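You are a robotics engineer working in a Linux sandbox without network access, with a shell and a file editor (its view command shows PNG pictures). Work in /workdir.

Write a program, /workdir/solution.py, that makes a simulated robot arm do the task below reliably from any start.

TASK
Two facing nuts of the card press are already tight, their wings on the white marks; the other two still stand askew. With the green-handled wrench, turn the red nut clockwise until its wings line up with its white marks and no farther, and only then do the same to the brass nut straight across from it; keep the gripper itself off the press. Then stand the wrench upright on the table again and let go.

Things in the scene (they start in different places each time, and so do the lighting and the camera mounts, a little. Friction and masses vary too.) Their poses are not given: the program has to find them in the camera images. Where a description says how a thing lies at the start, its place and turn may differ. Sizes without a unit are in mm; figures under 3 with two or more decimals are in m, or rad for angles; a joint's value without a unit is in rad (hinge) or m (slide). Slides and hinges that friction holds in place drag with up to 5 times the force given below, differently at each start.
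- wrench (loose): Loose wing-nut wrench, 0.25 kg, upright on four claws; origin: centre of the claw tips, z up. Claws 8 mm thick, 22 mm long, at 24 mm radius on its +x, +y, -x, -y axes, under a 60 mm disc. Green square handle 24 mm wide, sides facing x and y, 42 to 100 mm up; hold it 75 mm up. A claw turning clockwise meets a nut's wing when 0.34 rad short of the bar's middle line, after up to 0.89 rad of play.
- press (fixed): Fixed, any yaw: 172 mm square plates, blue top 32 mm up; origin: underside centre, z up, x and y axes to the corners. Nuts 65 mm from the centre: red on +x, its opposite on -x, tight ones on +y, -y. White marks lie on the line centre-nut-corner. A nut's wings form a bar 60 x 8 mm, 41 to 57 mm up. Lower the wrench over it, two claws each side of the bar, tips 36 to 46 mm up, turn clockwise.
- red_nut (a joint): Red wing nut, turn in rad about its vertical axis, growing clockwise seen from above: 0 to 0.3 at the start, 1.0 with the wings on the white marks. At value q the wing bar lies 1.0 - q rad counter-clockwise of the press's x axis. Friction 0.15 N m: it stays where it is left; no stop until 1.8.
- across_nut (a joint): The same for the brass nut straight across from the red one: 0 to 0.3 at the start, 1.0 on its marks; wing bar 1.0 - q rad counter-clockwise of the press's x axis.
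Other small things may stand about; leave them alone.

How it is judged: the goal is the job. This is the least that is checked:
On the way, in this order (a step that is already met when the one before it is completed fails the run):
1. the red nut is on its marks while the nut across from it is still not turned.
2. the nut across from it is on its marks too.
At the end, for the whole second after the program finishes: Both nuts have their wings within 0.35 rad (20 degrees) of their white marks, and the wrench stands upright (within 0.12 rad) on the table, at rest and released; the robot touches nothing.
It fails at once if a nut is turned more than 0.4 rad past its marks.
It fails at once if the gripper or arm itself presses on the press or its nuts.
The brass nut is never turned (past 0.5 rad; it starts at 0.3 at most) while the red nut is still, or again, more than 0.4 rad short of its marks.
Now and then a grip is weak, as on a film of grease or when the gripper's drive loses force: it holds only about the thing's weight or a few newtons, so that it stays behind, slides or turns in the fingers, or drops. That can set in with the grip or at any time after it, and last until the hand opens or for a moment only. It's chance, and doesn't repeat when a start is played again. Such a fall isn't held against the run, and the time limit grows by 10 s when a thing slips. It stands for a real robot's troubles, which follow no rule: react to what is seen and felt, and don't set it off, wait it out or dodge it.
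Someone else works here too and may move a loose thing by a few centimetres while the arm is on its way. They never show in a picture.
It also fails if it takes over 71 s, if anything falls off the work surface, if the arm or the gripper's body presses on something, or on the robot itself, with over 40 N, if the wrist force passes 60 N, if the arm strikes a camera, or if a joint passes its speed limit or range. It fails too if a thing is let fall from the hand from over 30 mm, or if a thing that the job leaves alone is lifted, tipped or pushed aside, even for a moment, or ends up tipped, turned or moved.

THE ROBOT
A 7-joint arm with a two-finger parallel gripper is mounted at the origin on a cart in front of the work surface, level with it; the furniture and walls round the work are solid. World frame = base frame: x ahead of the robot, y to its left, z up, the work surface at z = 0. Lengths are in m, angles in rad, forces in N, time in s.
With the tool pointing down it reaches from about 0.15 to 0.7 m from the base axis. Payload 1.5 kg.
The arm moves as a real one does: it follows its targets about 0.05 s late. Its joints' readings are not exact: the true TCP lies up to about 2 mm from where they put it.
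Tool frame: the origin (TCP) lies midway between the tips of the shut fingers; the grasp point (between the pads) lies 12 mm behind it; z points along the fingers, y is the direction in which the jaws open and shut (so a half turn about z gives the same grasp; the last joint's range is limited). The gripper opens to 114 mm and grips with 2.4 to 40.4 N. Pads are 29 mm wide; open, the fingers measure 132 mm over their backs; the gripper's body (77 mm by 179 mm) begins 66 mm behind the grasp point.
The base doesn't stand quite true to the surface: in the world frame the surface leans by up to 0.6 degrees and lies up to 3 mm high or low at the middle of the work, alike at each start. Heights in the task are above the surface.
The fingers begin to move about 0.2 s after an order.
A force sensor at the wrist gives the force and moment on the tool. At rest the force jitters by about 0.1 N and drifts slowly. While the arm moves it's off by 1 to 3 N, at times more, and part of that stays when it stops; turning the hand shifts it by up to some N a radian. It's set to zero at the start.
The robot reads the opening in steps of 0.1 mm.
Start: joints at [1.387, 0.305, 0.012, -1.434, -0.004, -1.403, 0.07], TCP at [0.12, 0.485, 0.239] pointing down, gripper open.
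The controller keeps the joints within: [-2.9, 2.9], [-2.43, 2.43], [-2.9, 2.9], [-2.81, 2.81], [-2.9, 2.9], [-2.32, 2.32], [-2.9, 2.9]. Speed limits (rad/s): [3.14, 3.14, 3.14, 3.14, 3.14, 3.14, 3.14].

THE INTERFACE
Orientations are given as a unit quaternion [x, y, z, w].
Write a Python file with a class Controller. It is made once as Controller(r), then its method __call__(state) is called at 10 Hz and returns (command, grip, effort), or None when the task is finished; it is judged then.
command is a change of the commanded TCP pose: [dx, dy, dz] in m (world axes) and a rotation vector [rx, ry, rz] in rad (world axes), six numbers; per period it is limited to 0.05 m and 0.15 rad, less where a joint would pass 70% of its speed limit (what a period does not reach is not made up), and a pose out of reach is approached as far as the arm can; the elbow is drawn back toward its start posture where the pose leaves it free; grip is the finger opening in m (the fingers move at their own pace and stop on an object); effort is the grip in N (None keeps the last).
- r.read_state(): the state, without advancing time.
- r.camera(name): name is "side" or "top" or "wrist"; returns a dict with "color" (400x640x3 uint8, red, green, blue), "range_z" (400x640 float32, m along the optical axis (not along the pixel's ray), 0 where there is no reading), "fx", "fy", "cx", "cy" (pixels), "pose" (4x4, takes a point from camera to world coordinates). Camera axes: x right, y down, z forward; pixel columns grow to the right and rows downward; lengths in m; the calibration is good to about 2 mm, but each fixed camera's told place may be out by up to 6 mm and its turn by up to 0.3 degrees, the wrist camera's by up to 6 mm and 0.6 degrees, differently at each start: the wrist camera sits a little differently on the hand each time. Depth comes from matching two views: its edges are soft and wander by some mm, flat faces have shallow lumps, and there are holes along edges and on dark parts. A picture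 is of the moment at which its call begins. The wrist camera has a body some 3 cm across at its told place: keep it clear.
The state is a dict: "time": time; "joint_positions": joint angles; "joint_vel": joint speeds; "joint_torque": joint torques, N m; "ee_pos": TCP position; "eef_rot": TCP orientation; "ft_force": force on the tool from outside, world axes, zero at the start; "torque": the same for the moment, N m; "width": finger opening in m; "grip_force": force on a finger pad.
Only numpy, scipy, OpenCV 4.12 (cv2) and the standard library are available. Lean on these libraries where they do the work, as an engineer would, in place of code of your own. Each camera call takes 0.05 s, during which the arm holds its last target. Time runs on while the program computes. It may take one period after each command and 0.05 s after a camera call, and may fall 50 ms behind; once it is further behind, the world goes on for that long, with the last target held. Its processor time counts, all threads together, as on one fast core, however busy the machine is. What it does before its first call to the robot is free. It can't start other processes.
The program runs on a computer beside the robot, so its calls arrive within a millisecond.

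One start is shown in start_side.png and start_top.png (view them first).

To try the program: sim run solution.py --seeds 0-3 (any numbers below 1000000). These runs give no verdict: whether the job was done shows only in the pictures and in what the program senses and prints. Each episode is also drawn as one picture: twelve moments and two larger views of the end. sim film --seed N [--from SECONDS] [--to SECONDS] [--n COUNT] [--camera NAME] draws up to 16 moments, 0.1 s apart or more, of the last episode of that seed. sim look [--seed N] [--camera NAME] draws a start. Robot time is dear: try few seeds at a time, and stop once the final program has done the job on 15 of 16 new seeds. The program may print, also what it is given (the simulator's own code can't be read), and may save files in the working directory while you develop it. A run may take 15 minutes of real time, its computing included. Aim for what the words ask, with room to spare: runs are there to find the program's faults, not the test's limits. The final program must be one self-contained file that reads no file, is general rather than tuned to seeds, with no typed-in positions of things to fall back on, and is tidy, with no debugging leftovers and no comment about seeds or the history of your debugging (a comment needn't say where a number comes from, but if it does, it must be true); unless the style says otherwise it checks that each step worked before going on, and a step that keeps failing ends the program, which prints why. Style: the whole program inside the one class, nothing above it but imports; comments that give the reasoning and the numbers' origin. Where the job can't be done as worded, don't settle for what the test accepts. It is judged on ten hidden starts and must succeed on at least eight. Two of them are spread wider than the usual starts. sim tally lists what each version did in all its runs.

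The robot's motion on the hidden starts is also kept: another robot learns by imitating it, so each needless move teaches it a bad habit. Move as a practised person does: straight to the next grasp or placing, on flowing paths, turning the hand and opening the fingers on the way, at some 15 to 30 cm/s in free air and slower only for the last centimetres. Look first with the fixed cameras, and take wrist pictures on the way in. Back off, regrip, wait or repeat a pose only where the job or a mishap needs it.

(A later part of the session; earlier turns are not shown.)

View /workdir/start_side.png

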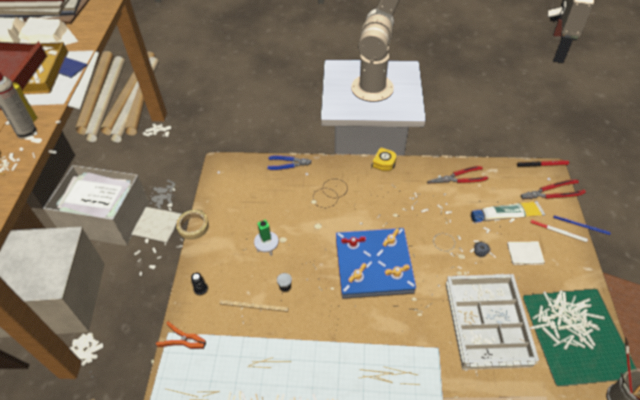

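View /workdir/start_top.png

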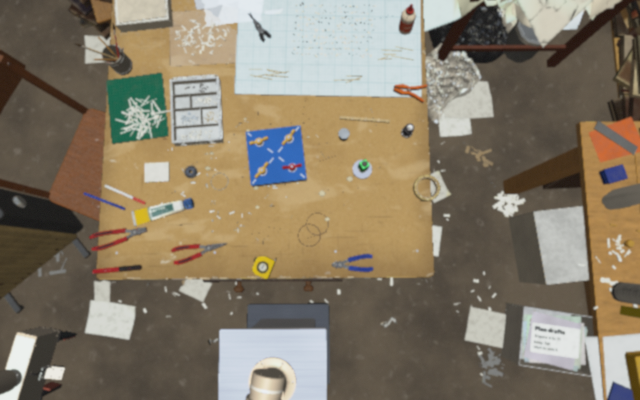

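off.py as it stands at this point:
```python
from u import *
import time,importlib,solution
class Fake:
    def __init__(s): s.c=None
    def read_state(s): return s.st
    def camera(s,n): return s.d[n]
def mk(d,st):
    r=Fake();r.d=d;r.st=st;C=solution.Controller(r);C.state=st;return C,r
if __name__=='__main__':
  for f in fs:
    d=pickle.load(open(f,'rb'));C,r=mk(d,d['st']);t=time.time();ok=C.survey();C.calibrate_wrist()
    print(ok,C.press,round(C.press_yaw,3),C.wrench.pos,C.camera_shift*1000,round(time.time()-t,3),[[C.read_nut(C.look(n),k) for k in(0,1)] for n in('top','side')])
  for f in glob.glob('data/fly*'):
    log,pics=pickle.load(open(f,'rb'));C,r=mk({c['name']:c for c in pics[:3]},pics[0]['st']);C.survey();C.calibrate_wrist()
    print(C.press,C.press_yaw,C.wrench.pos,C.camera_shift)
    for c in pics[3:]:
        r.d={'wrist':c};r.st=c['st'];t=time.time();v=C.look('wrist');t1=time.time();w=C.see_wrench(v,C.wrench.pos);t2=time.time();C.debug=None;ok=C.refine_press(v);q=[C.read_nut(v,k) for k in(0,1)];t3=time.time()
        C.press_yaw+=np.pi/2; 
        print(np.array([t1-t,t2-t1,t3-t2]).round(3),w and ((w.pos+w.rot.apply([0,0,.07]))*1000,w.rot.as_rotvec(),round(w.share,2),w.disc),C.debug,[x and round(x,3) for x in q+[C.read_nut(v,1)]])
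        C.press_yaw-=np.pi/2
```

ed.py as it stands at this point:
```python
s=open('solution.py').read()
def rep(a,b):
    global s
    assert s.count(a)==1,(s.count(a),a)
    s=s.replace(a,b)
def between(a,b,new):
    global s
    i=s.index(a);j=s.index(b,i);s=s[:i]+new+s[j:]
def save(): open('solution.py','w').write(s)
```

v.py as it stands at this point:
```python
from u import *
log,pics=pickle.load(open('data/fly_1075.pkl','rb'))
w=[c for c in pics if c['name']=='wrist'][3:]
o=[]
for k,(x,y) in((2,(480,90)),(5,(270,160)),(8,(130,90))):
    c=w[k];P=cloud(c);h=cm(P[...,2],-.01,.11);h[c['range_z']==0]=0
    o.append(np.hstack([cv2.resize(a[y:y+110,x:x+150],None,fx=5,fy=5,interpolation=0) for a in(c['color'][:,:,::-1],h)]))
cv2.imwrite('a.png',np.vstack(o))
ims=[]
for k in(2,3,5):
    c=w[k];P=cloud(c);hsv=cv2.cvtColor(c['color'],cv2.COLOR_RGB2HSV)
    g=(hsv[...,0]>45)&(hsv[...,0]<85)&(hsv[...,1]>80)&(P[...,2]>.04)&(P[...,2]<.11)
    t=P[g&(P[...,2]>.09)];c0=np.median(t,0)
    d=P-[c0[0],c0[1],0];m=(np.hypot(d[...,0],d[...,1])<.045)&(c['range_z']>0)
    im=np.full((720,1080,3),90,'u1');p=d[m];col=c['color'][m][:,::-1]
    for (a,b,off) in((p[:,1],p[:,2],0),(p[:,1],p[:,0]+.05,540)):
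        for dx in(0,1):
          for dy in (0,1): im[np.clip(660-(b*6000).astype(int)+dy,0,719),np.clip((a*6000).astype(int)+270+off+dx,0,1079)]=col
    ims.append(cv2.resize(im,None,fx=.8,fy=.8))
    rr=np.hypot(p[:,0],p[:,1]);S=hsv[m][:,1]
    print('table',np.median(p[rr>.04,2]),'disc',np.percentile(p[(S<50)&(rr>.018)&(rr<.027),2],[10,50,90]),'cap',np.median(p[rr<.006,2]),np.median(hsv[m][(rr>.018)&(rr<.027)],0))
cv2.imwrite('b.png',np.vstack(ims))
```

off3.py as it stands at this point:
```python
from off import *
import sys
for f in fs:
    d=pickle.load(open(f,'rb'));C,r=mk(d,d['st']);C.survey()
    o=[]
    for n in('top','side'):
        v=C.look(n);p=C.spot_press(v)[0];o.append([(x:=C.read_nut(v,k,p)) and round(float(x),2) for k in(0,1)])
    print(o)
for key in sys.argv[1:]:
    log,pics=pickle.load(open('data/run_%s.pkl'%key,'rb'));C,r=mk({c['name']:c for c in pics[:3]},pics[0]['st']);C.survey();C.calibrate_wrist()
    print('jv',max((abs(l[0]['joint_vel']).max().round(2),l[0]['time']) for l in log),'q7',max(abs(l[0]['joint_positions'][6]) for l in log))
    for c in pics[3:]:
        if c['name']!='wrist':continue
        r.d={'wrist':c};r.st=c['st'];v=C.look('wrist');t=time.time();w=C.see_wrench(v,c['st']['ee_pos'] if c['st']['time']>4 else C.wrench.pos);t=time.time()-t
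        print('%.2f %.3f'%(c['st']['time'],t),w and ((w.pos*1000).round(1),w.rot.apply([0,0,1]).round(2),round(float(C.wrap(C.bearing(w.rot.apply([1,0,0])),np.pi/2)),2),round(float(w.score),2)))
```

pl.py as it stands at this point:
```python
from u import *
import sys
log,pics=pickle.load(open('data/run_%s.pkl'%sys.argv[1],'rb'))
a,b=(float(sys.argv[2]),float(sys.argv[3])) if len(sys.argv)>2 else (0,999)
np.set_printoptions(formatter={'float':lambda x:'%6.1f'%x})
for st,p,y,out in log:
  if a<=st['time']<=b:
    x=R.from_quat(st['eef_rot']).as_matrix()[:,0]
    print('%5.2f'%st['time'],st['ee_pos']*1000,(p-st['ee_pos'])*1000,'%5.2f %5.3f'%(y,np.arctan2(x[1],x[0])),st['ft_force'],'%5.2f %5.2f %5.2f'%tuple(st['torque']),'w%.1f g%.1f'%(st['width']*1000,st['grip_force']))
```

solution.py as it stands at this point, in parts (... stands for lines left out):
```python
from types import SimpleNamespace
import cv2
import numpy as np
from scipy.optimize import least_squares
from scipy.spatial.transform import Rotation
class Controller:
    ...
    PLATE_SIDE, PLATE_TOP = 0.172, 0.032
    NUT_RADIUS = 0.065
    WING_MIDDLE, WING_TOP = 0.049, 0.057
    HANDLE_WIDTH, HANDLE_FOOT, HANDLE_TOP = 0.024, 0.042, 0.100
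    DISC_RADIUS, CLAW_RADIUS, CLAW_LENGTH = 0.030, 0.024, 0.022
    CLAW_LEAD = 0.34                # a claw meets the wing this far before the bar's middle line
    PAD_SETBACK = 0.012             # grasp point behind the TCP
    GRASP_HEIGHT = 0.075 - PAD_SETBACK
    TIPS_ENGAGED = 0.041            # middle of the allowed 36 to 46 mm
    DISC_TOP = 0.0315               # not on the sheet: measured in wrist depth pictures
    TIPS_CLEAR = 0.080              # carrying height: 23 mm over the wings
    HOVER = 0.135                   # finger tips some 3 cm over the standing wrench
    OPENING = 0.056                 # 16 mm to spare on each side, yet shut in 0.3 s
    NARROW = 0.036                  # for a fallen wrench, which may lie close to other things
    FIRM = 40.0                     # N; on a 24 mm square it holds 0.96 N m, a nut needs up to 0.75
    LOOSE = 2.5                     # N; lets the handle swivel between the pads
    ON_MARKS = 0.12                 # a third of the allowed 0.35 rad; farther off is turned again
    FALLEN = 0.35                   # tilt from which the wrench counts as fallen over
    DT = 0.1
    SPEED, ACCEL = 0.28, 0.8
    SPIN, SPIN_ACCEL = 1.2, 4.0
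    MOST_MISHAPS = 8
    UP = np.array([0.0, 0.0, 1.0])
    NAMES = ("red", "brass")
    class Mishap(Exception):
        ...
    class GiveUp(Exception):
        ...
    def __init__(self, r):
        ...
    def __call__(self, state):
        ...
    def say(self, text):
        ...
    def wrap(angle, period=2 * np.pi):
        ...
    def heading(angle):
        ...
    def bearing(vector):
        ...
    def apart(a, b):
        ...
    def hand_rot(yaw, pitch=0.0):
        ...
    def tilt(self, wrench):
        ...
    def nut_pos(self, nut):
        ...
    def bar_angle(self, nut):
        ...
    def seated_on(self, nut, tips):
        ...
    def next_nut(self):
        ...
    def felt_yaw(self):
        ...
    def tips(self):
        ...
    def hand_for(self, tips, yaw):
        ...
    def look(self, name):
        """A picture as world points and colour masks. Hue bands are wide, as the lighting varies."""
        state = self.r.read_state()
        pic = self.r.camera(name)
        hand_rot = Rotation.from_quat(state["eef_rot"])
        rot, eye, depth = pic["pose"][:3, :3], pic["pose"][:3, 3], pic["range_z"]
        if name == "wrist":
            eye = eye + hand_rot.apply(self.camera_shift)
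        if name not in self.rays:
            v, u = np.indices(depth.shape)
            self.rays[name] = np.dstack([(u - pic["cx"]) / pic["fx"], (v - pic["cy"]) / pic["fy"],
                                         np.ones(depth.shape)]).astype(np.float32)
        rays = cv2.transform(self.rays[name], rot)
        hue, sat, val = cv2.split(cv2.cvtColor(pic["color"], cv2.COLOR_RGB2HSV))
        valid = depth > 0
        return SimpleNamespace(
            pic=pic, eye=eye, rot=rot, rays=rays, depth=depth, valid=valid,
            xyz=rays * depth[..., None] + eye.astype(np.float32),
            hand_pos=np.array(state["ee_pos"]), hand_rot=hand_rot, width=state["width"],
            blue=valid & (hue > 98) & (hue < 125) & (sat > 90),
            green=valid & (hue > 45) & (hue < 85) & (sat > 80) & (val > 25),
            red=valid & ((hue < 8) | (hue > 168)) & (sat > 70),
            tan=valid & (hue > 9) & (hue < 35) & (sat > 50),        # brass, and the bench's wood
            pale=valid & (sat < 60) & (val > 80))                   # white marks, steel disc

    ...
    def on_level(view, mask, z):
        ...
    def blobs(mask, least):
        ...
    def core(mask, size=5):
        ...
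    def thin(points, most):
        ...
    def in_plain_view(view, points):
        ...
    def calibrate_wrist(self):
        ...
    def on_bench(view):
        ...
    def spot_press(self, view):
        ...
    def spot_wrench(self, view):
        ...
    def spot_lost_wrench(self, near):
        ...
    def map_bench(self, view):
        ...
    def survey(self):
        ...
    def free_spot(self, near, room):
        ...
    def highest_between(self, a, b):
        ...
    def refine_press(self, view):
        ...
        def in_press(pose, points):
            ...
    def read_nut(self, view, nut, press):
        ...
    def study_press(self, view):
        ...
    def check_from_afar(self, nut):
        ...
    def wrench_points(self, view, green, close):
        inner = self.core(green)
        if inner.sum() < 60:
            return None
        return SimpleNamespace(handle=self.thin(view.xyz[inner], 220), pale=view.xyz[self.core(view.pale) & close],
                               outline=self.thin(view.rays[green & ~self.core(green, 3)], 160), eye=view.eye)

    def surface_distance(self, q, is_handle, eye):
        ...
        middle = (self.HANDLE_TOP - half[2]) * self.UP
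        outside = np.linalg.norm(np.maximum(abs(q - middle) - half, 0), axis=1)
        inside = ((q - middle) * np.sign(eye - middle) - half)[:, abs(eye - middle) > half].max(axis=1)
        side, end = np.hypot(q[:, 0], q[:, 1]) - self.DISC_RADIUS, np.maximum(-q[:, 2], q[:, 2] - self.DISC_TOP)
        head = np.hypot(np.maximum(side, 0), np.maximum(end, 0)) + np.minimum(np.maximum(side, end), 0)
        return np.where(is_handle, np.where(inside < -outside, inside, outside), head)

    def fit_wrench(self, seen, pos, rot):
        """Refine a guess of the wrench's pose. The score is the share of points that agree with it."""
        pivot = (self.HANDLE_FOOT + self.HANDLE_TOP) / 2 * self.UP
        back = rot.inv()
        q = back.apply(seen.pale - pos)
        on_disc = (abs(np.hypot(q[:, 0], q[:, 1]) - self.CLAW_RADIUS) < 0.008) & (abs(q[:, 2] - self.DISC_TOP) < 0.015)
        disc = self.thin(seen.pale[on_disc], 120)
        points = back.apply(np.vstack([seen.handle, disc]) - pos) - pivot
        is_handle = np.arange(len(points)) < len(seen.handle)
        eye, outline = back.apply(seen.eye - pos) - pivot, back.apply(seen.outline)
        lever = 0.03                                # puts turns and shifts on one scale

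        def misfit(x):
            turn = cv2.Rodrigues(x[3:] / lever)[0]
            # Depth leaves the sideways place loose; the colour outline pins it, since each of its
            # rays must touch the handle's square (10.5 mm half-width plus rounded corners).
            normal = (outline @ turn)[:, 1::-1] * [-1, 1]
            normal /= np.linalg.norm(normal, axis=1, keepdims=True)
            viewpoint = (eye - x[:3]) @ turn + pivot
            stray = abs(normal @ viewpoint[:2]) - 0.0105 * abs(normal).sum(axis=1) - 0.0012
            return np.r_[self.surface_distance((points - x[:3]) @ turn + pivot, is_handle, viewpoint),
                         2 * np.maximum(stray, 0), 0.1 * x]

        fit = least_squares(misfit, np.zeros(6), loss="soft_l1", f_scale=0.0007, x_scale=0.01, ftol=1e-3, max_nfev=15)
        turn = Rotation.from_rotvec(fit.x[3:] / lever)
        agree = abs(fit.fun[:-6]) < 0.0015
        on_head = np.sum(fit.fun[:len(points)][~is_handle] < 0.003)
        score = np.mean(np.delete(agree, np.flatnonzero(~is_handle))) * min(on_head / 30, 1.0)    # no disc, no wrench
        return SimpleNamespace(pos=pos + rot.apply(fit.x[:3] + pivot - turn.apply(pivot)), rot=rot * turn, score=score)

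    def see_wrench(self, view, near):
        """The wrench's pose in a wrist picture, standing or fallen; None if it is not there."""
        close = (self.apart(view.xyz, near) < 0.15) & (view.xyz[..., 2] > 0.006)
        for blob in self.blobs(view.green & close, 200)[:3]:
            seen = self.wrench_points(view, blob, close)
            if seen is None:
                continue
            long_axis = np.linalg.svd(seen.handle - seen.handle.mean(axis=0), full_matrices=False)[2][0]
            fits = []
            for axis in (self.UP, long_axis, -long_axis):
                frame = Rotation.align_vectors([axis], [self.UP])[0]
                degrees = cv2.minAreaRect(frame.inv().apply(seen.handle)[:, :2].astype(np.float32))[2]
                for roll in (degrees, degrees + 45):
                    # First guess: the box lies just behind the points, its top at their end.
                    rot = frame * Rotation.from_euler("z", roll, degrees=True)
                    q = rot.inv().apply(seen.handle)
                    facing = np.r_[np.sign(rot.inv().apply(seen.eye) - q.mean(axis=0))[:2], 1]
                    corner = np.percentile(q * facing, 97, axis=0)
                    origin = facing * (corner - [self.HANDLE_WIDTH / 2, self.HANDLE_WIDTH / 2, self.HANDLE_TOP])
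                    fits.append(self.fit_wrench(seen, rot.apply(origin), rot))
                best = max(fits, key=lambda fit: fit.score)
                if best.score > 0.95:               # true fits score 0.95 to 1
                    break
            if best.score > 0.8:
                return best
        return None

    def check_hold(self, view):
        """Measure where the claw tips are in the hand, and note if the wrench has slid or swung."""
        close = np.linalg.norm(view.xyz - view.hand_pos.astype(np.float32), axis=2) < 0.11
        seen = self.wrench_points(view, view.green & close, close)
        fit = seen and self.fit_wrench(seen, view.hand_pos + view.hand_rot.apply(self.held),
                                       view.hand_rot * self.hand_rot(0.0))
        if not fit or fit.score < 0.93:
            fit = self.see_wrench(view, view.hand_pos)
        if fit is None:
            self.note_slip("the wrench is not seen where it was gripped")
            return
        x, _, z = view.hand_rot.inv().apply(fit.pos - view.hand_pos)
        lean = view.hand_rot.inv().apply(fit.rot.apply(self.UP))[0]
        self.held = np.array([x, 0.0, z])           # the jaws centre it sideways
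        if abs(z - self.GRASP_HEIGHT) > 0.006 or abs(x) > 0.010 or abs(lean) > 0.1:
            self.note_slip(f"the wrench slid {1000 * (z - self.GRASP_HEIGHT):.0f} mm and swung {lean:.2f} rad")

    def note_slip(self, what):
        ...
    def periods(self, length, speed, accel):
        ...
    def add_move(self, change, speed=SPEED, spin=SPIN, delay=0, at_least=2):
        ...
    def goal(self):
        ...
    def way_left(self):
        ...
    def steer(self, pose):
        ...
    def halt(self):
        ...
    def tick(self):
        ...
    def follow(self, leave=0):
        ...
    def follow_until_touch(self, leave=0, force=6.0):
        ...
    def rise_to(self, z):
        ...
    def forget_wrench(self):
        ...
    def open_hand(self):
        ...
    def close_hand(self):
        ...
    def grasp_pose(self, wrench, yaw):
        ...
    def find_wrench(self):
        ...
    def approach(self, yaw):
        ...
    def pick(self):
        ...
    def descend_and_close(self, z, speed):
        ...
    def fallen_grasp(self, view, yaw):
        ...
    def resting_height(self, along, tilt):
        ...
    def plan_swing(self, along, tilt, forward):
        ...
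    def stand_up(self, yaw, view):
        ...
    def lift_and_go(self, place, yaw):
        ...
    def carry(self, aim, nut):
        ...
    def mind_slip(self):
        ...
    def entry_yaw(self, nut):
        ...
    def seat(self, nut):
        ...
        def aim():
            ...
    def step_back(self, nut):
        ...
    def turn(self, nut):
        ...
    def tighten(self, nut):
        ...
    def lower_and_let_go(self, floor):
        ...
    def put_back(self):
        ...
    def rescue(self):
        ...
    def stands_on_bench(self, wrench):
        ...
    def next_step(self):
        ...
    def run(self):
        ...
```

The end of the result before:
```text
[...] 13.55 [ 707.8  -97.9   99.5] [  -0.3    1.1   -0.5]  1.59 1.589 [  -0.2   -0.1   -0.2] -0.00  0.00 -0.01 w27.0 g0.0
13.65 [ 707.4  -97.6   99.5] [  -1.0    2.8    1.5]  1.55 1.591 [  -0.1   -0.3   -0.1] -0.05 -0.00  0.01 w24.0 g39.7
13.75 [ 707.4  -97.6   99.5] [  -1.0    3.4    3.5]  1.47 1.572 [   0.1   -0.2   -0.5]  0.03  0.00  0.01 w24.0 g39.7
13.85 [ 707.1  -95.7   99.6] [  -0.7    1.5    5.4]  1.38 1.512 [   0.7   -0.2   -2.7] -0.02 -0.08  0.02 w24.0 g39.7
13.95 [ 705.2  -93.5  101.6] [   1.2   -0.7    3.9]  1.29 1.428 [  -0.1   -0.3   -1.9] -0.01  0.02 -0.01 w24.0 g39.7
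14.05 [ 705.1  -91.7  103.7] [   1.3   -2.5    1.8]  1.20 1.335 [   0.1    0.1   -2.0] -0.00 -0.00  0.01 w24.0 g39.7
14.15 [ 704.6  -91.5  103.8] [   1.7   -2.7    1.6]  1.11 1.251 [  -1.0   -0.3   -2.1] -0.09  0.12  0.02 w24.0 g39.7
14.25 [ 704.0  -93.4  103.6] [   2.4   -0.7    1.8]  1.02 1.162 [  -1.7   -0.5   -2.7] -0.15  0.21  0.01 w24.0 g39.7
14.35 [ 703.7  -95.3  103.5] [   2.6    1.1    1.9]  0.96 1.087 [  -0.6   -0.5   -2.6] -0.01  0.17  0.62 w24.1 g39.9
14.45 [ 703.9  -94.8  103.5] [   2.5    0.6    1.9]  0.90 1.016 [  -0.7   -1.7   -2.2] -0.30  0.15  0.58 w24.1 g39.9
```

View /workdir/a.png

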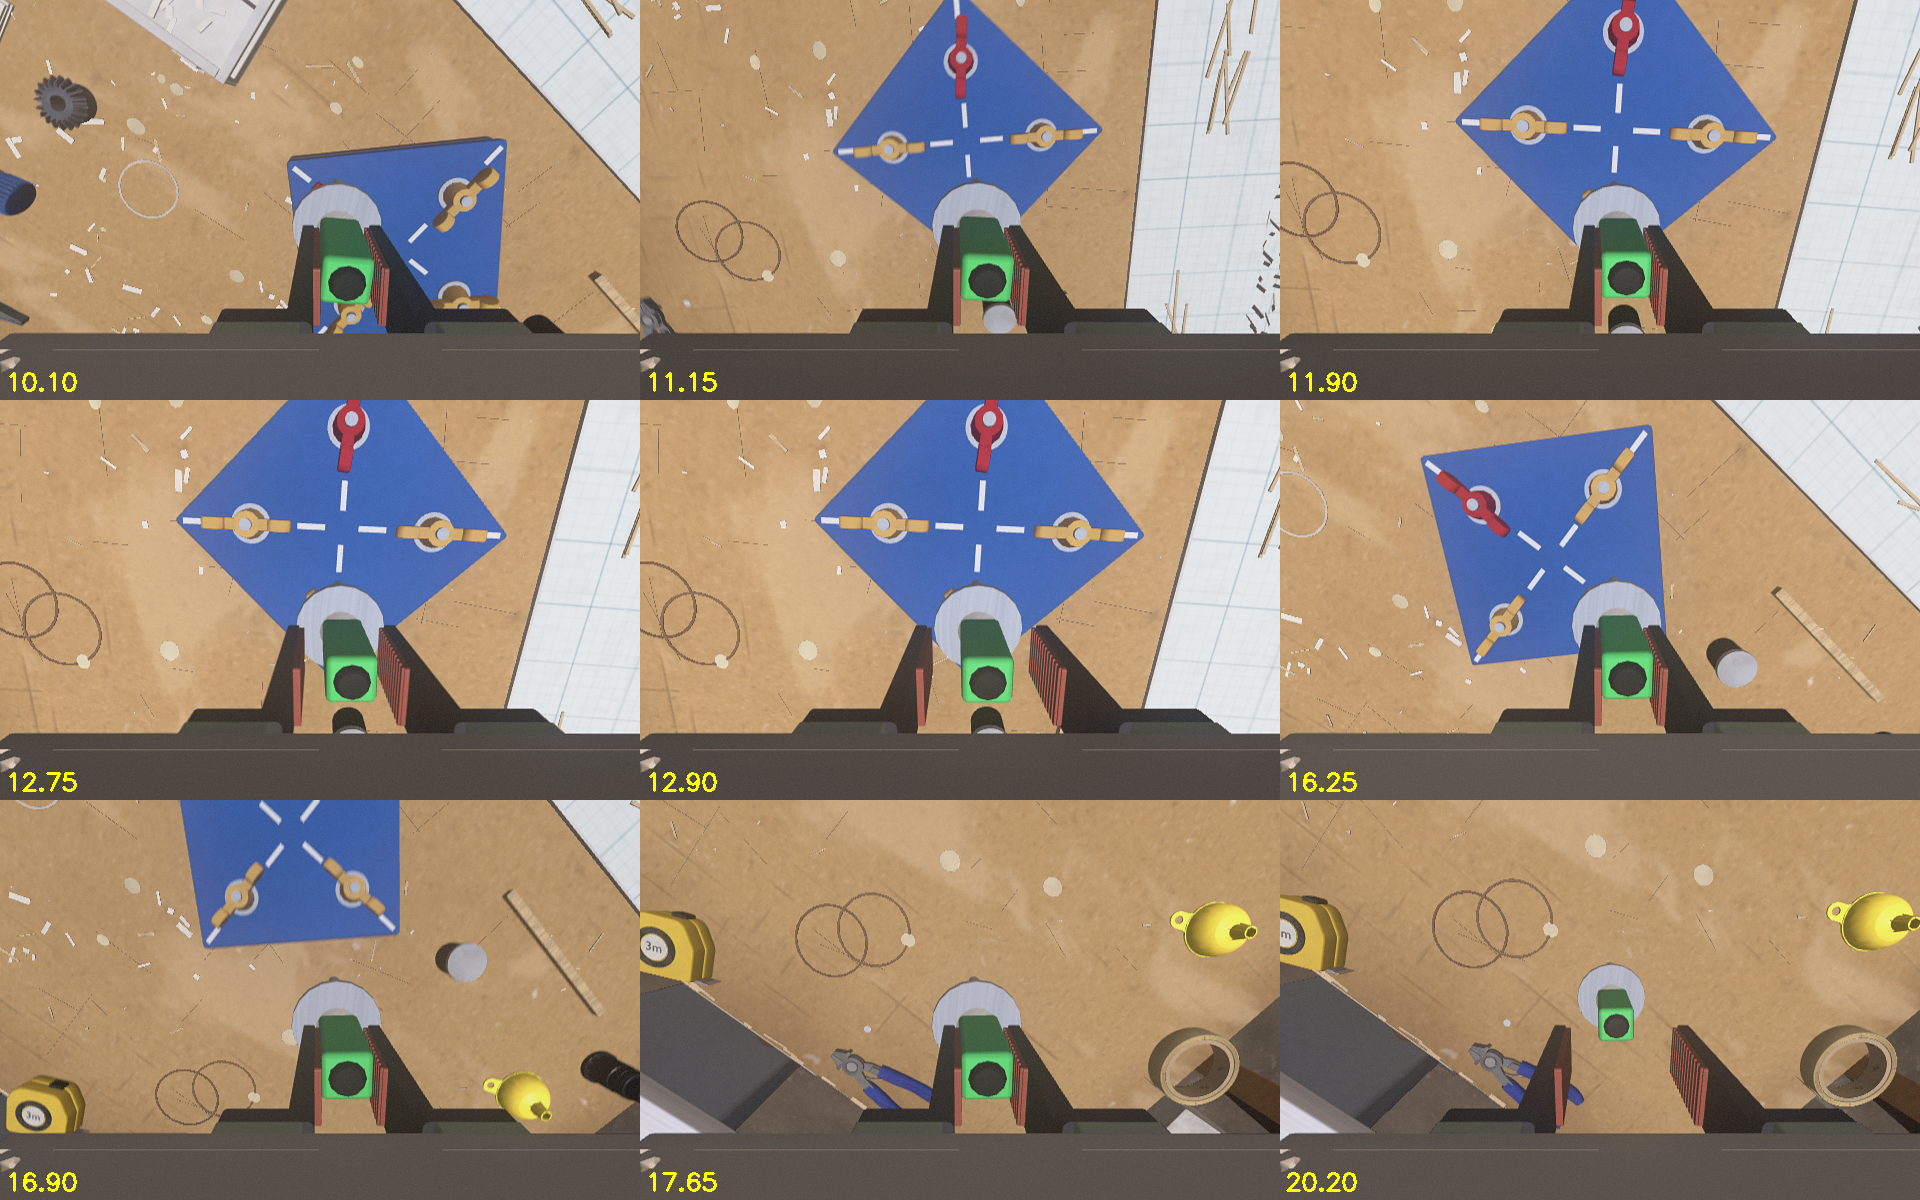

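```bash
cd /workdir; cat > off5.py <<'E'
from off import *
import sys
seen=set();E=[];H=[];T=[]
for f in sorted(glob.glob('data/run_*')):
    key=f.split('_')[1]
    log,pics=pickle.load(open(f,'rb'));C,r=mk({c['name']:c for c in pics[:3]},pics[0]['st']);C.survey();C.calibrate_wrist()
    ys=[];hs=[];sc=[]
    for c in pics[3:9]:
        if c['name']!='wrist':continue
        r.d={'wrist':c};r.st=c['st'];v=C.look('wrist');t=time.time();w=C.see_wrench(v,c['st']['ee_pos'] if c['st']['time']>4 else C.wrench.pos);T.append(time.time()-t)
        if w is None: continue
        sc.append(w.score);y=C.bearing(w.rot.apply([1,0,0]))
        if c['st']['time']<4.3: ys.append(y)
        elif c['st']['width']<.03: hs.append((C.wrap(y-C.bearing(v.hand_rot.apply([1,0,0])),np.pi/2),c['st']['width']))
    d=C.wrap(np.array(ys)-ys[0],np.pi/2);E+=list(d-d.mean());H+=[h for h,w in hs if w<.0241]
    if len(sys.argv)>1: print(key,C.wrap(np.array(ys),np.pi/2).round(3),np.round([h for h,w in hs],3),np.round([w*1000 for h,w in hs],1),np.round(min(sc),2))
print('spread',np.std(E),np.abs(E).max(),'inhand',np.mean(H),np.std(H),'t',np.mean(T),np.max(T))
E
export OMP_NUM_THREADS=1; python off5.py
python - <<'E'
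from ed import *
between("            # Depth leaves the sideways","        fit = least_squares(misfit",'''            viewpoint = (eye - x[:3]) @ turn
            # Depth leaves the sideways place and the yaw loose, but the colour outline pins them:
            # its rays graze the handle. Those that pass within it may border on a finger or
            # the cap instead, so their pull is capped.
            miss = self.ray_miss(viewpoint, outline @ turn)
            return np.r_[self.surface_distance((points - x[:3]) @ turn + pivot, is_handle, viewpoint + pivot),
                         2 * np.where(miss > 0, miss, 0.0006 * np.tanh(miss / 0.0006)), 0.1 * x]

''')
rep("    def fit_wrench",'''    def ray_miss(self, eye, rays):
        """How far rays pass outside the handle (separating-axis test), all about the handle's middle."""
        rounding = 0.002                            # of the handle's edges, as seen in wrist pictures
        half = np.array([self.HANDLE_WIDTH, self.HANDLE_WIDTH, self.HANDLE_TOP - self.HANDLE_FOOT]) / 2 - rounding
        normals = np.cross(rays[:, None], np.eye(3))
        normals /= np.linalg.norm(normals, axis=2, keepdims=True)
        return (abs(normals @ eye) - abs(normals) @ half).max(axis=1) - rounding + 0.0004    # half a pixel

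    def fit_wrench''')
save()
E
python off5.py 1
```

```text
spread 0.029669980898881263 0.08050983749240115 inhand -0.0005293394821989779 0.021701105772260636 t 0.01946028783207848 0.05868339538574219
32996 [-0.098 -0.087 -0.118] [-0.036  0.023  0.034] [23.9 23.9 23.9] 0.96
32996 [-0.11   0.015] [-0.081 -0.097  0.008] [25. 25. 25.] 0.97
33313 [0.2   0.178 0.173] [0.023 0.025 0.023] [23.9 23.9 23.9] 0.95
33313 [0.196 0.229 0.179] [0.027 0.021 0.015] [24. 24. 24.] 0.97
33342 [-0.165 -0.205 -0.213] [-0.003 -0.01   0.001] [23.9 23.9 23.9] 0.98
33342 [-0.174 -0.171 -0.157] [ 0.002 -0.003 -0.002] [23.9 23.9 23.9] 0.98
34103 [-0.266 -0.28  -0.269] [0.031 0.025 0.011] [23.9 23.9 23.9] 0.97
34103 [-0.26  -0.269 -0.259] [ 0.022 -0.01 ] [24.  23.9] 0.98
34103 [-0.26  -0.269 -0.259] [ 0.022 -0.01 ] [24.  23.9] 0.98
34412 [-0.083 -0.118 -0.127] [0.008 0.005 0.017] [23.9 23.9 23.9] 0.99
34412 [-0.079 -0.109 -0.126] [-0.018 -0.034] [24.8 24.8] 0.99
35801 [-0.2   -0.313 -0.222] [0.011 0.029 0.02 ] [23.9 23.9 23.9] 0.99
35801 [-0.221 -0.321 -0.208] [-0.     0.019  0.019] [23.9 23.9 23.9] 0.98
35821 [-0.41  -0.41  -0.387] [0.032 0.029 0.036] [23.9 23.9 23.9] 0.97
35821 [-0.409 -0.399 -0.394] [0.012 0.035 0.041] [23.9 23.9 23.9] 0.98
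35821 [-0.374 -0.42  -0.428] [0.059 0.056 0.067] [24.2 24.2 24.2] 0.98
35821 [-0.374 -0.42  -0.428] [0.059 0.056 0.067] [24.2 24.2 24.2] 0.98
35875 [0.601 0.596 0.613] [ 0.012 -0.001  0.01 ] [23.9 23.9 23.9] 0.99
35875 [0.593 0.569 0.535] [0.074 0.015] [24.6 24. ] 0.97
35875 [0.568 0.57  0.501] [ 0.085 -0.038] [24.7 24. ] 0.97
35875 [0.568 0.57  0.501] [ 0.085 -0.038] [24.7 24. ] 0.97
35875 [0.568 0.57  0.501] [0.086 0.013 0.018] [24.7 24.  24.5] 0.98
35940 [0.201 0.208 0.229] [0.032 0.025 0.023] [23.9 23.9 23.9] 0.99
35940 [0.238 0.266 0.244] [0.024 0.023 0.019] [23.9 23.9 23.9] 0.98
35940 [0.238 0.266 0.244] [0.018 0.019 0.016] [23.9 23.9 23.9] 0.98
35991 [-0.639 -0.631 -0.642] [-0.066 -0.002  0.029] [24.1 24.1 23.9] 0.98
35991 [-0.638 -0.617 -0.639] [-0.02   0.008  0.02 ] [23.9 23.9 23.9] 0.98
35991 [-0.603 -0.693 -0.76 ] [ 0.08   0.064 -0.018] [24.5 24.5 24. ] 0.98
spread 0.026366892546364415 0.0823543357380971 inhand 0.011123240847355692 0.020342414250313277 t 0.029093239988599504 0.10577917098999023
```

```bash
cd /workdir; export OMP_NUM_THREADS=1; cp solution.py keep.py
try(){ cp keep.py solution.py; sed -i "$1" solution.py; echo "$1"; python off5.py; }
try 's/2 \* np.where(miss/6 * np.where(miss/'
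try 's/ftol=1e-3, max_nfev=15/ftol=1e-5, max_nfev=40/'
try 's/2 \* np.where(miss/6 * np.where(miss/;s/ftol=1e-3, max_nfev=15/ftol=1e-5, max_nfev=40/'
try 's/rounding = 0.002 /rounding = 0.003 /'
try 's/rounding + 0.0004 /rounding + 0.0 /'
try 's/rounding + 0.0004 /rounding + 0.0008 /'
cp keep.py solution.py
cat > v.py <<'E'
from off import *
o=[]
for key,ks in(('35875_1794',(5,)),('32996_2191',(4,5)),('35991_2189',(5,)),('35801_2195',(4,))):
  log,pics=pickle.load(open('data/run_%s.pkl'%key,'rb'));C,r=mk({c['name']:c for c in pics[:3]},pics[0]['st']);C.survey();C.calibrate_wrist()
  for k in ks:
    c=pics[k];r.d={'wrist':c};r.st=c['st'];v=C.look('wrist');w=C.see_wrench(v,C.wrench.pos)
    im=cv2.resize(c['color'][:,:,::-1],None,fx=6,fy=6,interpolation=0)
    g=cv2.resize(v.green.astype('u1'),None,fx=6,fy=6,interpolation=0);cs,_=cv2.findContours(g,cv2.RETR_LIST,1);cv2.drawContours(im,cs,-1,(255,255,0),1)
    def pr(p):
        p=(p-v.eye)@v.rot;return (np.c_[p[:,0]/p[:,2]*c['fx']+c['cx'],p[:,1]/p[:,2]*c['fy']+c['cy']]*6+2.5).astype('i4')
    if w is None: u=pr(C.wrench.pos[None]+[0,0,.07])[0]
    else:
      for z in(.042,.1):
        u=pr(w.pos+w.rot.apply([[.012,.012,z],[.012,-.012,z],[-.012,-.012,z],[-.012,.012,z]]));cv2.polylines(im,[u],True,(0,0,255),1)
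      u=u.mean(0).astype(int)
    im=cv2.copyMakeBorder(im,300,300,300,300,0);o.append(im[u[1]:u[1]+500,u[0]+100:u[0]+500])
cv2.imwrite('a.png',np.hstack(o))
E
python v.py
```

View /workdir/a.png

```text
s/2 \* np.where(miss/6 * np.where(miss/
s/ftol=1e-3, max_nfev=15/ftol=1e-5, max_nfev=40/
spread 0.02557698085360774 0.06892786875875748 inhand 0.013769920928857687 0.0174180404148233 t 0.04385918236914135 0.14764833450317383
s/2 \* np.where(miss/6 * np.where(miss/;s/ftol=1e-3, max_nfev=15/ftol=1e-5, max_nfev=40/
s/rounding = 0.002 /rounding = 0.003 /
spread 0.027905762330433542 0.07311562427492588 inhand 0.014161104603738265 0.016109139011467072 t 0.028411866653533208 0.08886122703552246
s/rounding + 0.0004 /rounding + 0.0 /
spread 0.033596577454911604 0.14188161048138115 inhand 0.007035829700668722 0.017247918229106957 t 0.026581979933239165 0.08091998100280762
s/rounding + 0.0004 /rounding + 0.0008 /
spread 0.0275098454648907 0.09421992591882411 inhand 0.01611500525134764 0.011292303496072013 t 0.0305771047160739 0.0992586612701416
Traceback (most recent call last):
  File "/workdir/off5.py", line 15, in <module>
    d=C.wrap(np.array(ys)-ys[0],np.pi/2);E+=list(d-d.mean());H+=[h for h,w in hs if w<.0241]
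                          ~~^^^
IndexError: list index out of range
Traceback (most recent call last):
  File "/workdir/off5.py", line 15, in <module>
    d=C.wrap(np.array(ys)-ys[0],np.pi/2);E+=list(d-d.mean());H+=[h for h,w in hs if w<.0241]
                          ~~^^^
IndexError: list index out of range
```

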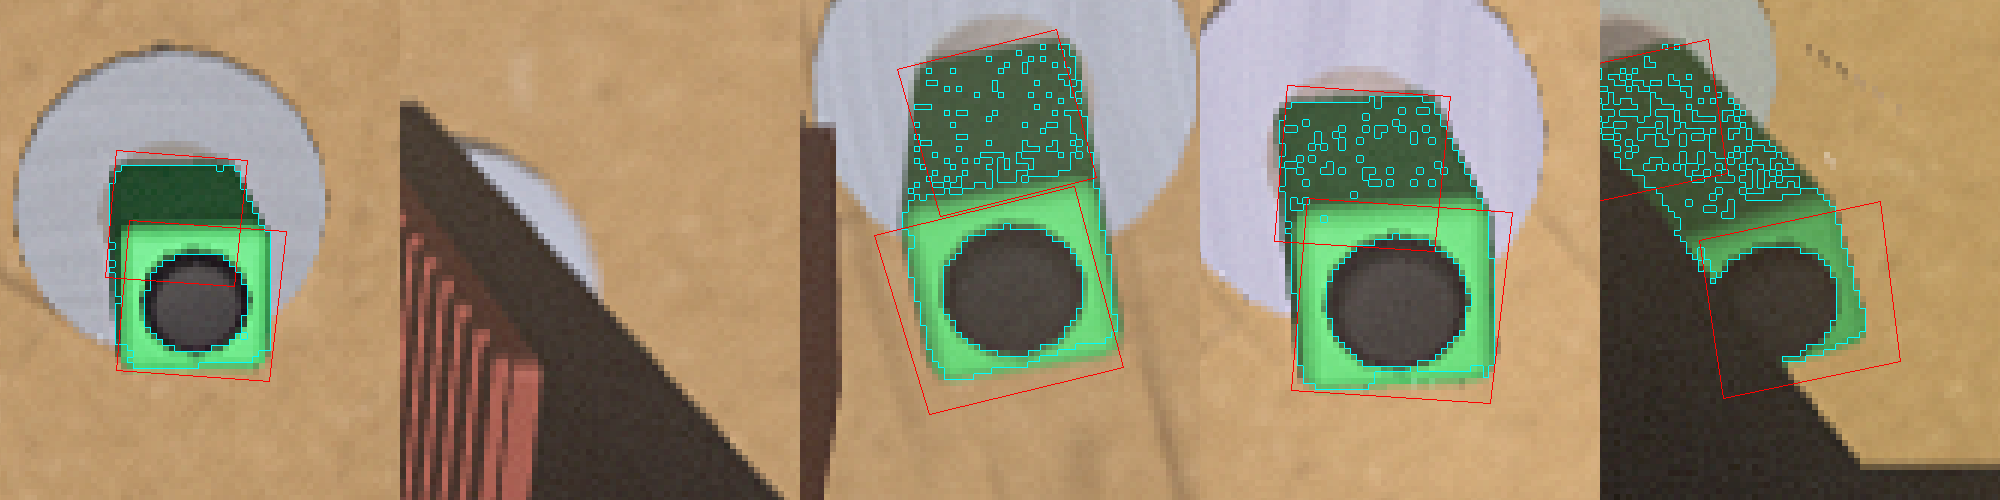

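```bash
cd /workdir; export OMP_NUM_THREADS=1; python - <<'E'
from ed import *
rep("green=valid & (hue > 45) & (hue < 85) & (sat > 80) & (val > 25),","green=(hue > 38) & (hue < 90) & (sat > 45) & (val > 25),    # with holes: its outline counts")
rep("        inner = self.core(green)\n","        inner = self.core(green) & view.valid\n")
rep("        close = (self.apart(view.xyz, near) < 0.15) & (view.xyz[..., 2] > 0.006)\n","        close = ~view.valid | ((self.apart(view.xyz, near) < 0.15) & (view.xyz[..., 2] > 0.006))\n")
rep("        close = np.linalg.norm(view.xyz - view.hand_pos.astype(np.float32), axis=2) < 0.11\n","        close = ~view.valid | (np.linalg.norm(view.xyz - view.hand_pos.astype(np.float32), axis=2) < 0.11)\n")
save()
E
cp solution.py keep.py
try(){ cp keep.py solution.py; sed -i "$1" solution.py; echo "$1"; python off5.py; }
try ''
try 's/rounding = 0.002 /rounding = 0.003 /'
try 's/rounding + 0.0004 /rounding + 0.0008 /'
try 's/rounding + 0.0004 /rounding + 0.0012 /'
try 's/2 \* np.where(miss/3 * np.where(miss/;s/rounding + 0.0004 /rounding + 0.0008 /'
cp keep.py solution.py; python v.py
cat > v2.py <<'E'
from off import *
seen=set()
for f in sorted(glob.glob('data/run_*')):
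    key=f.split('_')[1]
    if key in seen: continue
    seen.add(key)
    log,pics=pickle.load(open(f,'rb'));C,r=mk({c['name']:c for c in pics[:3]},pics[0]['st']);C.survey();C.calibrate_wrist()
    A={k:[] for k in('plate','red','brass','disc','handle','mark')}
    for c in pics[3:]:
        if c['name']!='wrist':continue
        r.d={'wrist':c};r.st=c['st'];v=C.look('wrist');C.refine_press(v);hsv=cv2.cvtColor(c['color'],cv2.COLOR_RGB2HSV).astype(int);z=v.xyz[...,2]-C.press[2]
        if C.press_weight:
          q=(v.xyz-C.press)@R.from_euler('z',C.press_yaw).as_matrix();a=abs(q[...,:2])
          A['plate'].append(hsv[(a.min(2)>.03)&(a.sum(2)<.11)&(abs(z-.032)<.003)])
          A['mark'].append(hsv[(a.min(2)<.001)&(abs(a.max(2)-.02)<.005)&(abs(z-.032)<.003)])
          for k,n in enumerate(('red','brass')):
            m=C.core((C.apart(v.xyz,C.nut_pos(k))<.032)&(C.apart(v.xyz,C.nut_pos(k))>.016)&(abs(z-.051)<.008),3)
            if C.apart(v.hand_pos,C.nut_pos(k))>.06: h=hsv[m].copy();h[:,0]=(h[:,0]+60)%180-60;A[n].append(h)
        w=C.see_wrench(v,v.hand_pos)
        if w:
          q=w.rot.inv().apply((v.xyz-w.pos).reshape(-1,3)).reshape(400,640,3);rr=np.hypot(q[...,0],q[...,1])
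          A['disc'].append(hsv[C.core((rr>.018)&(rr<.028)&(abs(q[...,2]-.031)<.003))])
          if v.width>.05:A['handle'].append(hsv[C.core((rr<.018)&(abs(q[...,2]-.07)<.022))])
    print(key,' '.join(k+str(np.percentile(np.vstack(a),[5,95],axis=0).T.astype(int).tolist()).replace(' ','') for k,a in A.items() if a and len(np.vstack(a))))
E
python v2.py
```

View /workdir/a.png

```text

spread 0.020806970158733912 0.048210363371903396 inhand 0.017917126020096673 0.009853102352734748 t 0.03101749647231329 0.10247945785522461
s/rounding = 0.002 /rounding = 0.003 /
spread 0.015776282024754847 0.03557093141826262 inhand 0.016123569942566404 0.012094649733642954 t 0.030735174814860027 0.09166264533996582
s/rounding + 0.0004 /rounding + 0.0008 /
spread 0.01348297045283238 0.03694985225096614 inhand 0.009988806633886797 0.015287433393987412 t 0.02948871964500064 0.09168338775634766
s/rounding + 0.0004 /rounding + 0.0012 /
spread 0.01575013337803688 0.05364382900412471 inhand -0.014622277149128365 0.01815270461762462 t 0.03281804493495396 0.09532737731933594
s/2 \* np.where(miss/3 * np.where(miss/;s/rounding + 0.0004 /rounding + 0.0008 /
32996 plate[[110,112],[139,159],[160,175]] red[[-17,0],[93,168],[76,178]] brass[[11,19],[67,126],[93,204]] disc[[111,118],[18,30],[186,204]] handle[[47,56],[67,90],[81,103]] mark[[114,129],[7,41],[212,229]]
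33313 plate[[110,111],[166,174],[193,212]] red[[-1,3],[163,194],[76,175]] brass[[17,23],[119,152],[114,237]] disc[[120,125],[27,35],[209,223]] handle[[63,70],[111,152],[60,73]] mark[[0,150],[1,6],[235,249]]
33342 plate[[108,110],[160,173],[142,171]] red[[-2,3],[152,196],[75,192]] brass[[16,21],[127,152],[83,208]] disc[[104,114],[20,43],[192,227]] handle[[63,69],[115,151],[63,74]] mark[[43,107],[3,19],[189,233]]
34103 plate[[109,111],[156,167],[152,169]] red[[-1,2],[165,194],[74,174]] brass[[17,19],[126,142],[89,220]] disc[[129,135],[21,28],[208,222]] handle[[65,69],[120,146],[77,91]] mark[[150,169],[4,8],[225,238]]
34412 plate[[109,111],[155,169],[134,149]] red[[-3,3],[153,199],[67,167]] brass[[14,19],[101,151],[83,219]] disc[[14,123],[3,22],[166,190]] handle[[63,69],[112,152],[54,92]] mark[[0,165],[2,22],[203,234]]
35801 plate[[106,109],[128,155],[144,161]] red[[-1,2],[147,192],[74,165]] brass[[11,18],[89,152],[87,202]] disc[[26,105],[5,21],[155,174]] handle[[39,51],[78,103],[79,88]] mark[[29,35],[7,18],[234,245]]
35821 plate[[108,109],[148,161],[132,152]] red[[-2,3],[153,203],[64,156]] brass[[17,19],[124,146],[82,207]] disc[[0,171],[3,18],[152,186]] handle[[63,70],[114,157],[57,76]] mark[[18,89],[9,31],[191,233]]
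35875 plate[[109,110],[159,169],[162,173]] brass[[18,21],[128,146],[140,224]] disc[[110,123],[12,18],[161,181]] handle[[64,70],[114,156],[58,74]] mark[[0,140],[0,3],[222,229]]
35940 plate[[108,109],[149,161],[149,169]] red[[0,2],[165,196],[76,197]] brass[[16,19],[126,149],[82,215]] disc[[0,173],[7,26],[177,208]] handle[[64,68],[119,145],[75,85]] mark[[19,30],[2,19],[241,249]]
35991 plate[[109,110],[151,167],[182,203]] red[[-1,2],[168,195],[86,218]] brass[[16,20],[120,146],[100,224]] disc[[121,128],[24,31],[197,218]] handle[[51,57],[74,93],[80,91]] mark[[0,150],[1,6],[231,242]]
Traceback (most recent call last):
  File "/workdir/off5.py", line 15, in <module>
    d=C.wrap(np.array(ys)-ys[0],np.pi/2);E+=list(d-d.mean());H+=[h for h,w in hs if w<.0241]
                          ~~^^^
IndexError: list index out of range
```

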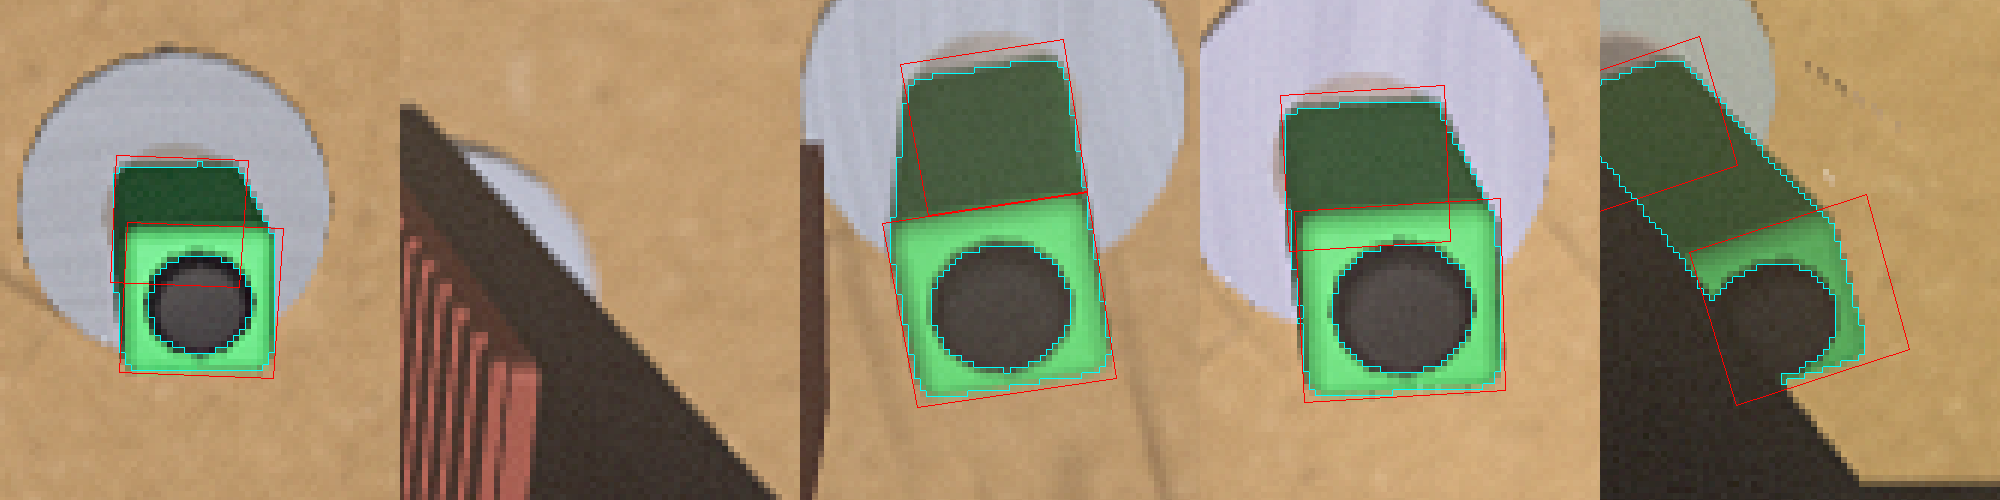

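```bash
cd /workdir; export OMP_NUM_THREADS=1; sed -i 's/(hue > 38)/(hue > 33)/;s/rounding = 0.002 /rounding = 0.003 /' solution.py; cp solution.py keep.py
try(){ cp keep.py solution.py; sed -i "$1" solution.py; echo "$1"; python off5.py $2; }
try 's/rounding + 0.0004 /rounding + 0.0008 /'
try 's/rounding + 0.0004 /rounding + 0.0006 /' 1
python off3.py 35940_1790 35875_2028 34103_2035| sed 's/array//g' | awk 'NR<=8 || !/ 1\.  \]/'; python - <<'E'
from off import *
for f in fs:
    d=pickle.load(open(f,'rb'));C,r=mk(d,d['st']);print([C.spot_wrench(C.look(n)) for n in('top','side')])
E
```

```text
s/rounding + 0.0004 /rounding + 0.0008 /
spread 0.011202473423912012 0.02457084260313695 inhand -4.518753296666733e-05 0.0176497536345712 t 0.027113166593369983 0.08480215072631836
s/rounding + 0.0004 /rounding + 0.0006 /
32996 [-0.098 -0.095 -0.074] [0.029 0.027 0.019] [23.9 23.9 23.9] 0.97
32996 [-0.074 -0.093] [-0.072 -0.065 -0.071] [25. 25. 25.] 0.95
33313 [0.202 0.174 0.165] [0.01  0.006 0.019] [23.9 23.9 23.9] 0.94
33313 [0.195 0.201 0.173] [0.017 0.019 0.017] [24. 24. 24.] 0.97
33342 [-0.183 -0.21  -0.193] [-0.02  -0.018 -0.021] [23.9 23.9 23.9] 0.95
33342 [-0.173 -0.172 -0.191] [-0.003 -0.001  0.004] [23.9 23.9 23.9] 0.93
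34103 [-0.274 -0.281 -0.274] [0.028 0.025 0.027] [23.9 23.9 23.9] 0.97
34103 [-0.281 -0.284 -0.242] [0.03  0.024] [24.  23.9] 0.96
34103 [-0.281 -0.284 -0.242] [0.03  0.024] [24.  23.9] 0.96
34412 [-0.107 -0.097 -0.113] [0.01  0.009 0.007] [23.9 23.9 23.9] 0.97
34412 [-0.108 -0.096 -0.114] [-0.03  -0.021] [24.8 24.8] 0.97
35801 [-0.16  -0.183 -0.196] [0.004 0.009 0.008] [23.9 23.9 23.9] 0.98
35801 [-0.163 -0.209 -0.179] [0.01  0.014 0.008] [23.9 23.9 23.9] 0.98
35821 [-0.404 -0.409 -0.421] [0.018 0.023 0.015] [23.9 23.9 23.9] 0.97
35821 [-0.408 -0.397 -0.406] [0.028 0.029 0.024] [23.9 23.9 23.9] 0.97
35821 [-0.408 -0.425 -0.419] [0.055 0.04  0.055] [24.2 24.2 24.2] 0.97
35821 [-0.408 -0.425 -0.419] [0.055 0.04  0.055] [24.2 24.2 24.2] 0.97
35875 [0.57  0.578 0.6  ] [ 0.012 -0.02   0.017] [23.9 23.9 23.9] 0.98
35875 [0.569 0.579 0.569] [0.073 0.014] [24.6 24. ] 0.97
35875 [0.587 0.576 0.571] [0.082 0.012] [24.7 24. ] 0.96
35875 [0.587 0.576 0.571] [0.082 0.012] [24.7 24. ] 0.96
35875 [0.587 0.576 0.571] [0.082 0.008 0.02 ] [24.7 24.  24.5] 0.96
35940 [0.212 0.2   0.232] [0.019 0.014 0.013] [23.9 23.9 23.9] 0.99
35940 [0.218 0.23  0.225] [0.014 0.014 0.017] [23.9 23.9 23.9] 0.97
35940 [0.218 0.23  0.225] [0.015 0.019 0.017] [23.9 23.9 23.9] 0.97
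35991 [-0.643 -0.623 -0.66 ] [-0.01  -0.009  0.012] [24.1 24.1 23.9] 0.98
35991 [-0.634 -0.624 -0.653] [0.018 0.019 0.025] [23.9 23.9 23.9] 0.98
35991 [-0.635 -0.67  -0.636] [0.056 0.064 0.01 ] [24.5 24.5 24. ] 0.98
spread 0.011294208934030535 0.02726711344714857 inhand 0.012887512939515872 0.012421110071422076 t 0.028066223575955347 0.08212828636169434
[[None, None], [0.27, 0.14]]
[[None, None], [0.05, 0.13]]
[[None, 0.19], [0.3, 0.2]]
[[None, 0.21], [0.09, 0.21]]
[[0.3, None], [0.32, 0.28]]
[[None, None], [None, 0.17]]
[[None, 0.22], [0.32, 0.26]]
[[0.02, 0.07], [None, 0.11]]
jv (np.float64(1.28), 12.45) q7 1.119329086898749
3.10 0.023 (([ 407. , -301.3,   -1.6]), ([0., 0., 1.]), 0.23, 0.99)
12.65 0.030 (([556.8,   0.3,  51.7]), ([0.47, 0.52, 0.71]), -0.5, 0.99)
13.50 0.001 None
14.75 0.075 (([627.7,  33.8,  78. ]), ([ 0.74, -0.26, -0.63]), -0.34, 0.89)
15.10 0.078 (([632.5,  32.6,  74.6]), ([ 0.74, -0.26, -0.62]), -0.34, 0.92)
jv (np.float64(1.56), 25.35) q7 2.3045929256894797
7.75 0.078 None
7.90 0.086 (([ 580.6, -109. ,   29.3]), ([-0.97,  0.23, -0.1 ]), 0.22, 0.94)
8.05 0.061 (([ 533.1, -168.2,   41. ]), ([-0.37,  0.9 , -0.23]), 0.44, 0.99)
9.20 0.073 (([ 524.7, -150.4,   36. ]), ([-0.36,  0.9 , -0.23]), 0.38, 0.91)
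9.85 0.086 (([ 523.5, -144. ,   34.2]), ([-0.37,  0.9 , -0.23]), 0.39, 0.97)
14.30 0.070 (([ 556.8, -227. ,   22.7]), ([-0.32,  0.78,  0.54]), 0.4, 0.99)
jv (np.float64(1.36), 3.25) q7 1.8184260898697637
3.55 0.030 (([ 490.8, -261. ,    0.7]), ([ 0., -0.,  1.]), -0.24, 0.96)
7.30 0.081 None
8.35 0.090 (([ 636.4, -216.7,   35.8]), ([ 0.96,  0.14, -0.22]), 0.15, 0.95)
8.70 0.077 (([ 637.6, -218.1,   36.8]), ([ 0.96,  0.16, -0.23]), 0.17, 0.98)
[array([ 0.5894, -0.2054,  0.    ], dtype=float32), array([ 0.5914, -0.2008,  0.    ], dtype=float32)]
[array([ 0.4821, -0.1557,  0.    ], dtype=float32), array([ 0.5079, -0.1642,  0.    ], dtype=float32)]
[array([ 0.6202, -0.1903,  0.    ], dtype=float32), array([ 0.6334, -0.182 ,  0.    ], dtype=float32)]
[array([ 0.4239, -0.329 ,  0.    ], dtype=float32), array([ 0.4331, -0.3233,  0.    ], dtype=float32)]
[array([ 0.4302, -0.2816,  0.    ], dtype=float32), array([ 0.445 , -0.2914,  0.    ], dtype=float32)]
[array([ 0.5489, -0.3506,  0.    ], dtype=float32), array([ 0.5586, -0.3472,  0.    ], dtype=float32)]
[array([ 0.5145, -0.3554,  0.    ], dtype=float32), array([ 0.522 , -0.3471,  0.    ], dtype=float32)]
[array([ 0.4887, -0.2631,  0.    ], dtype=float32), array([ 0.5   , -0.2539,  0.    ], dtype=float32)]
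```

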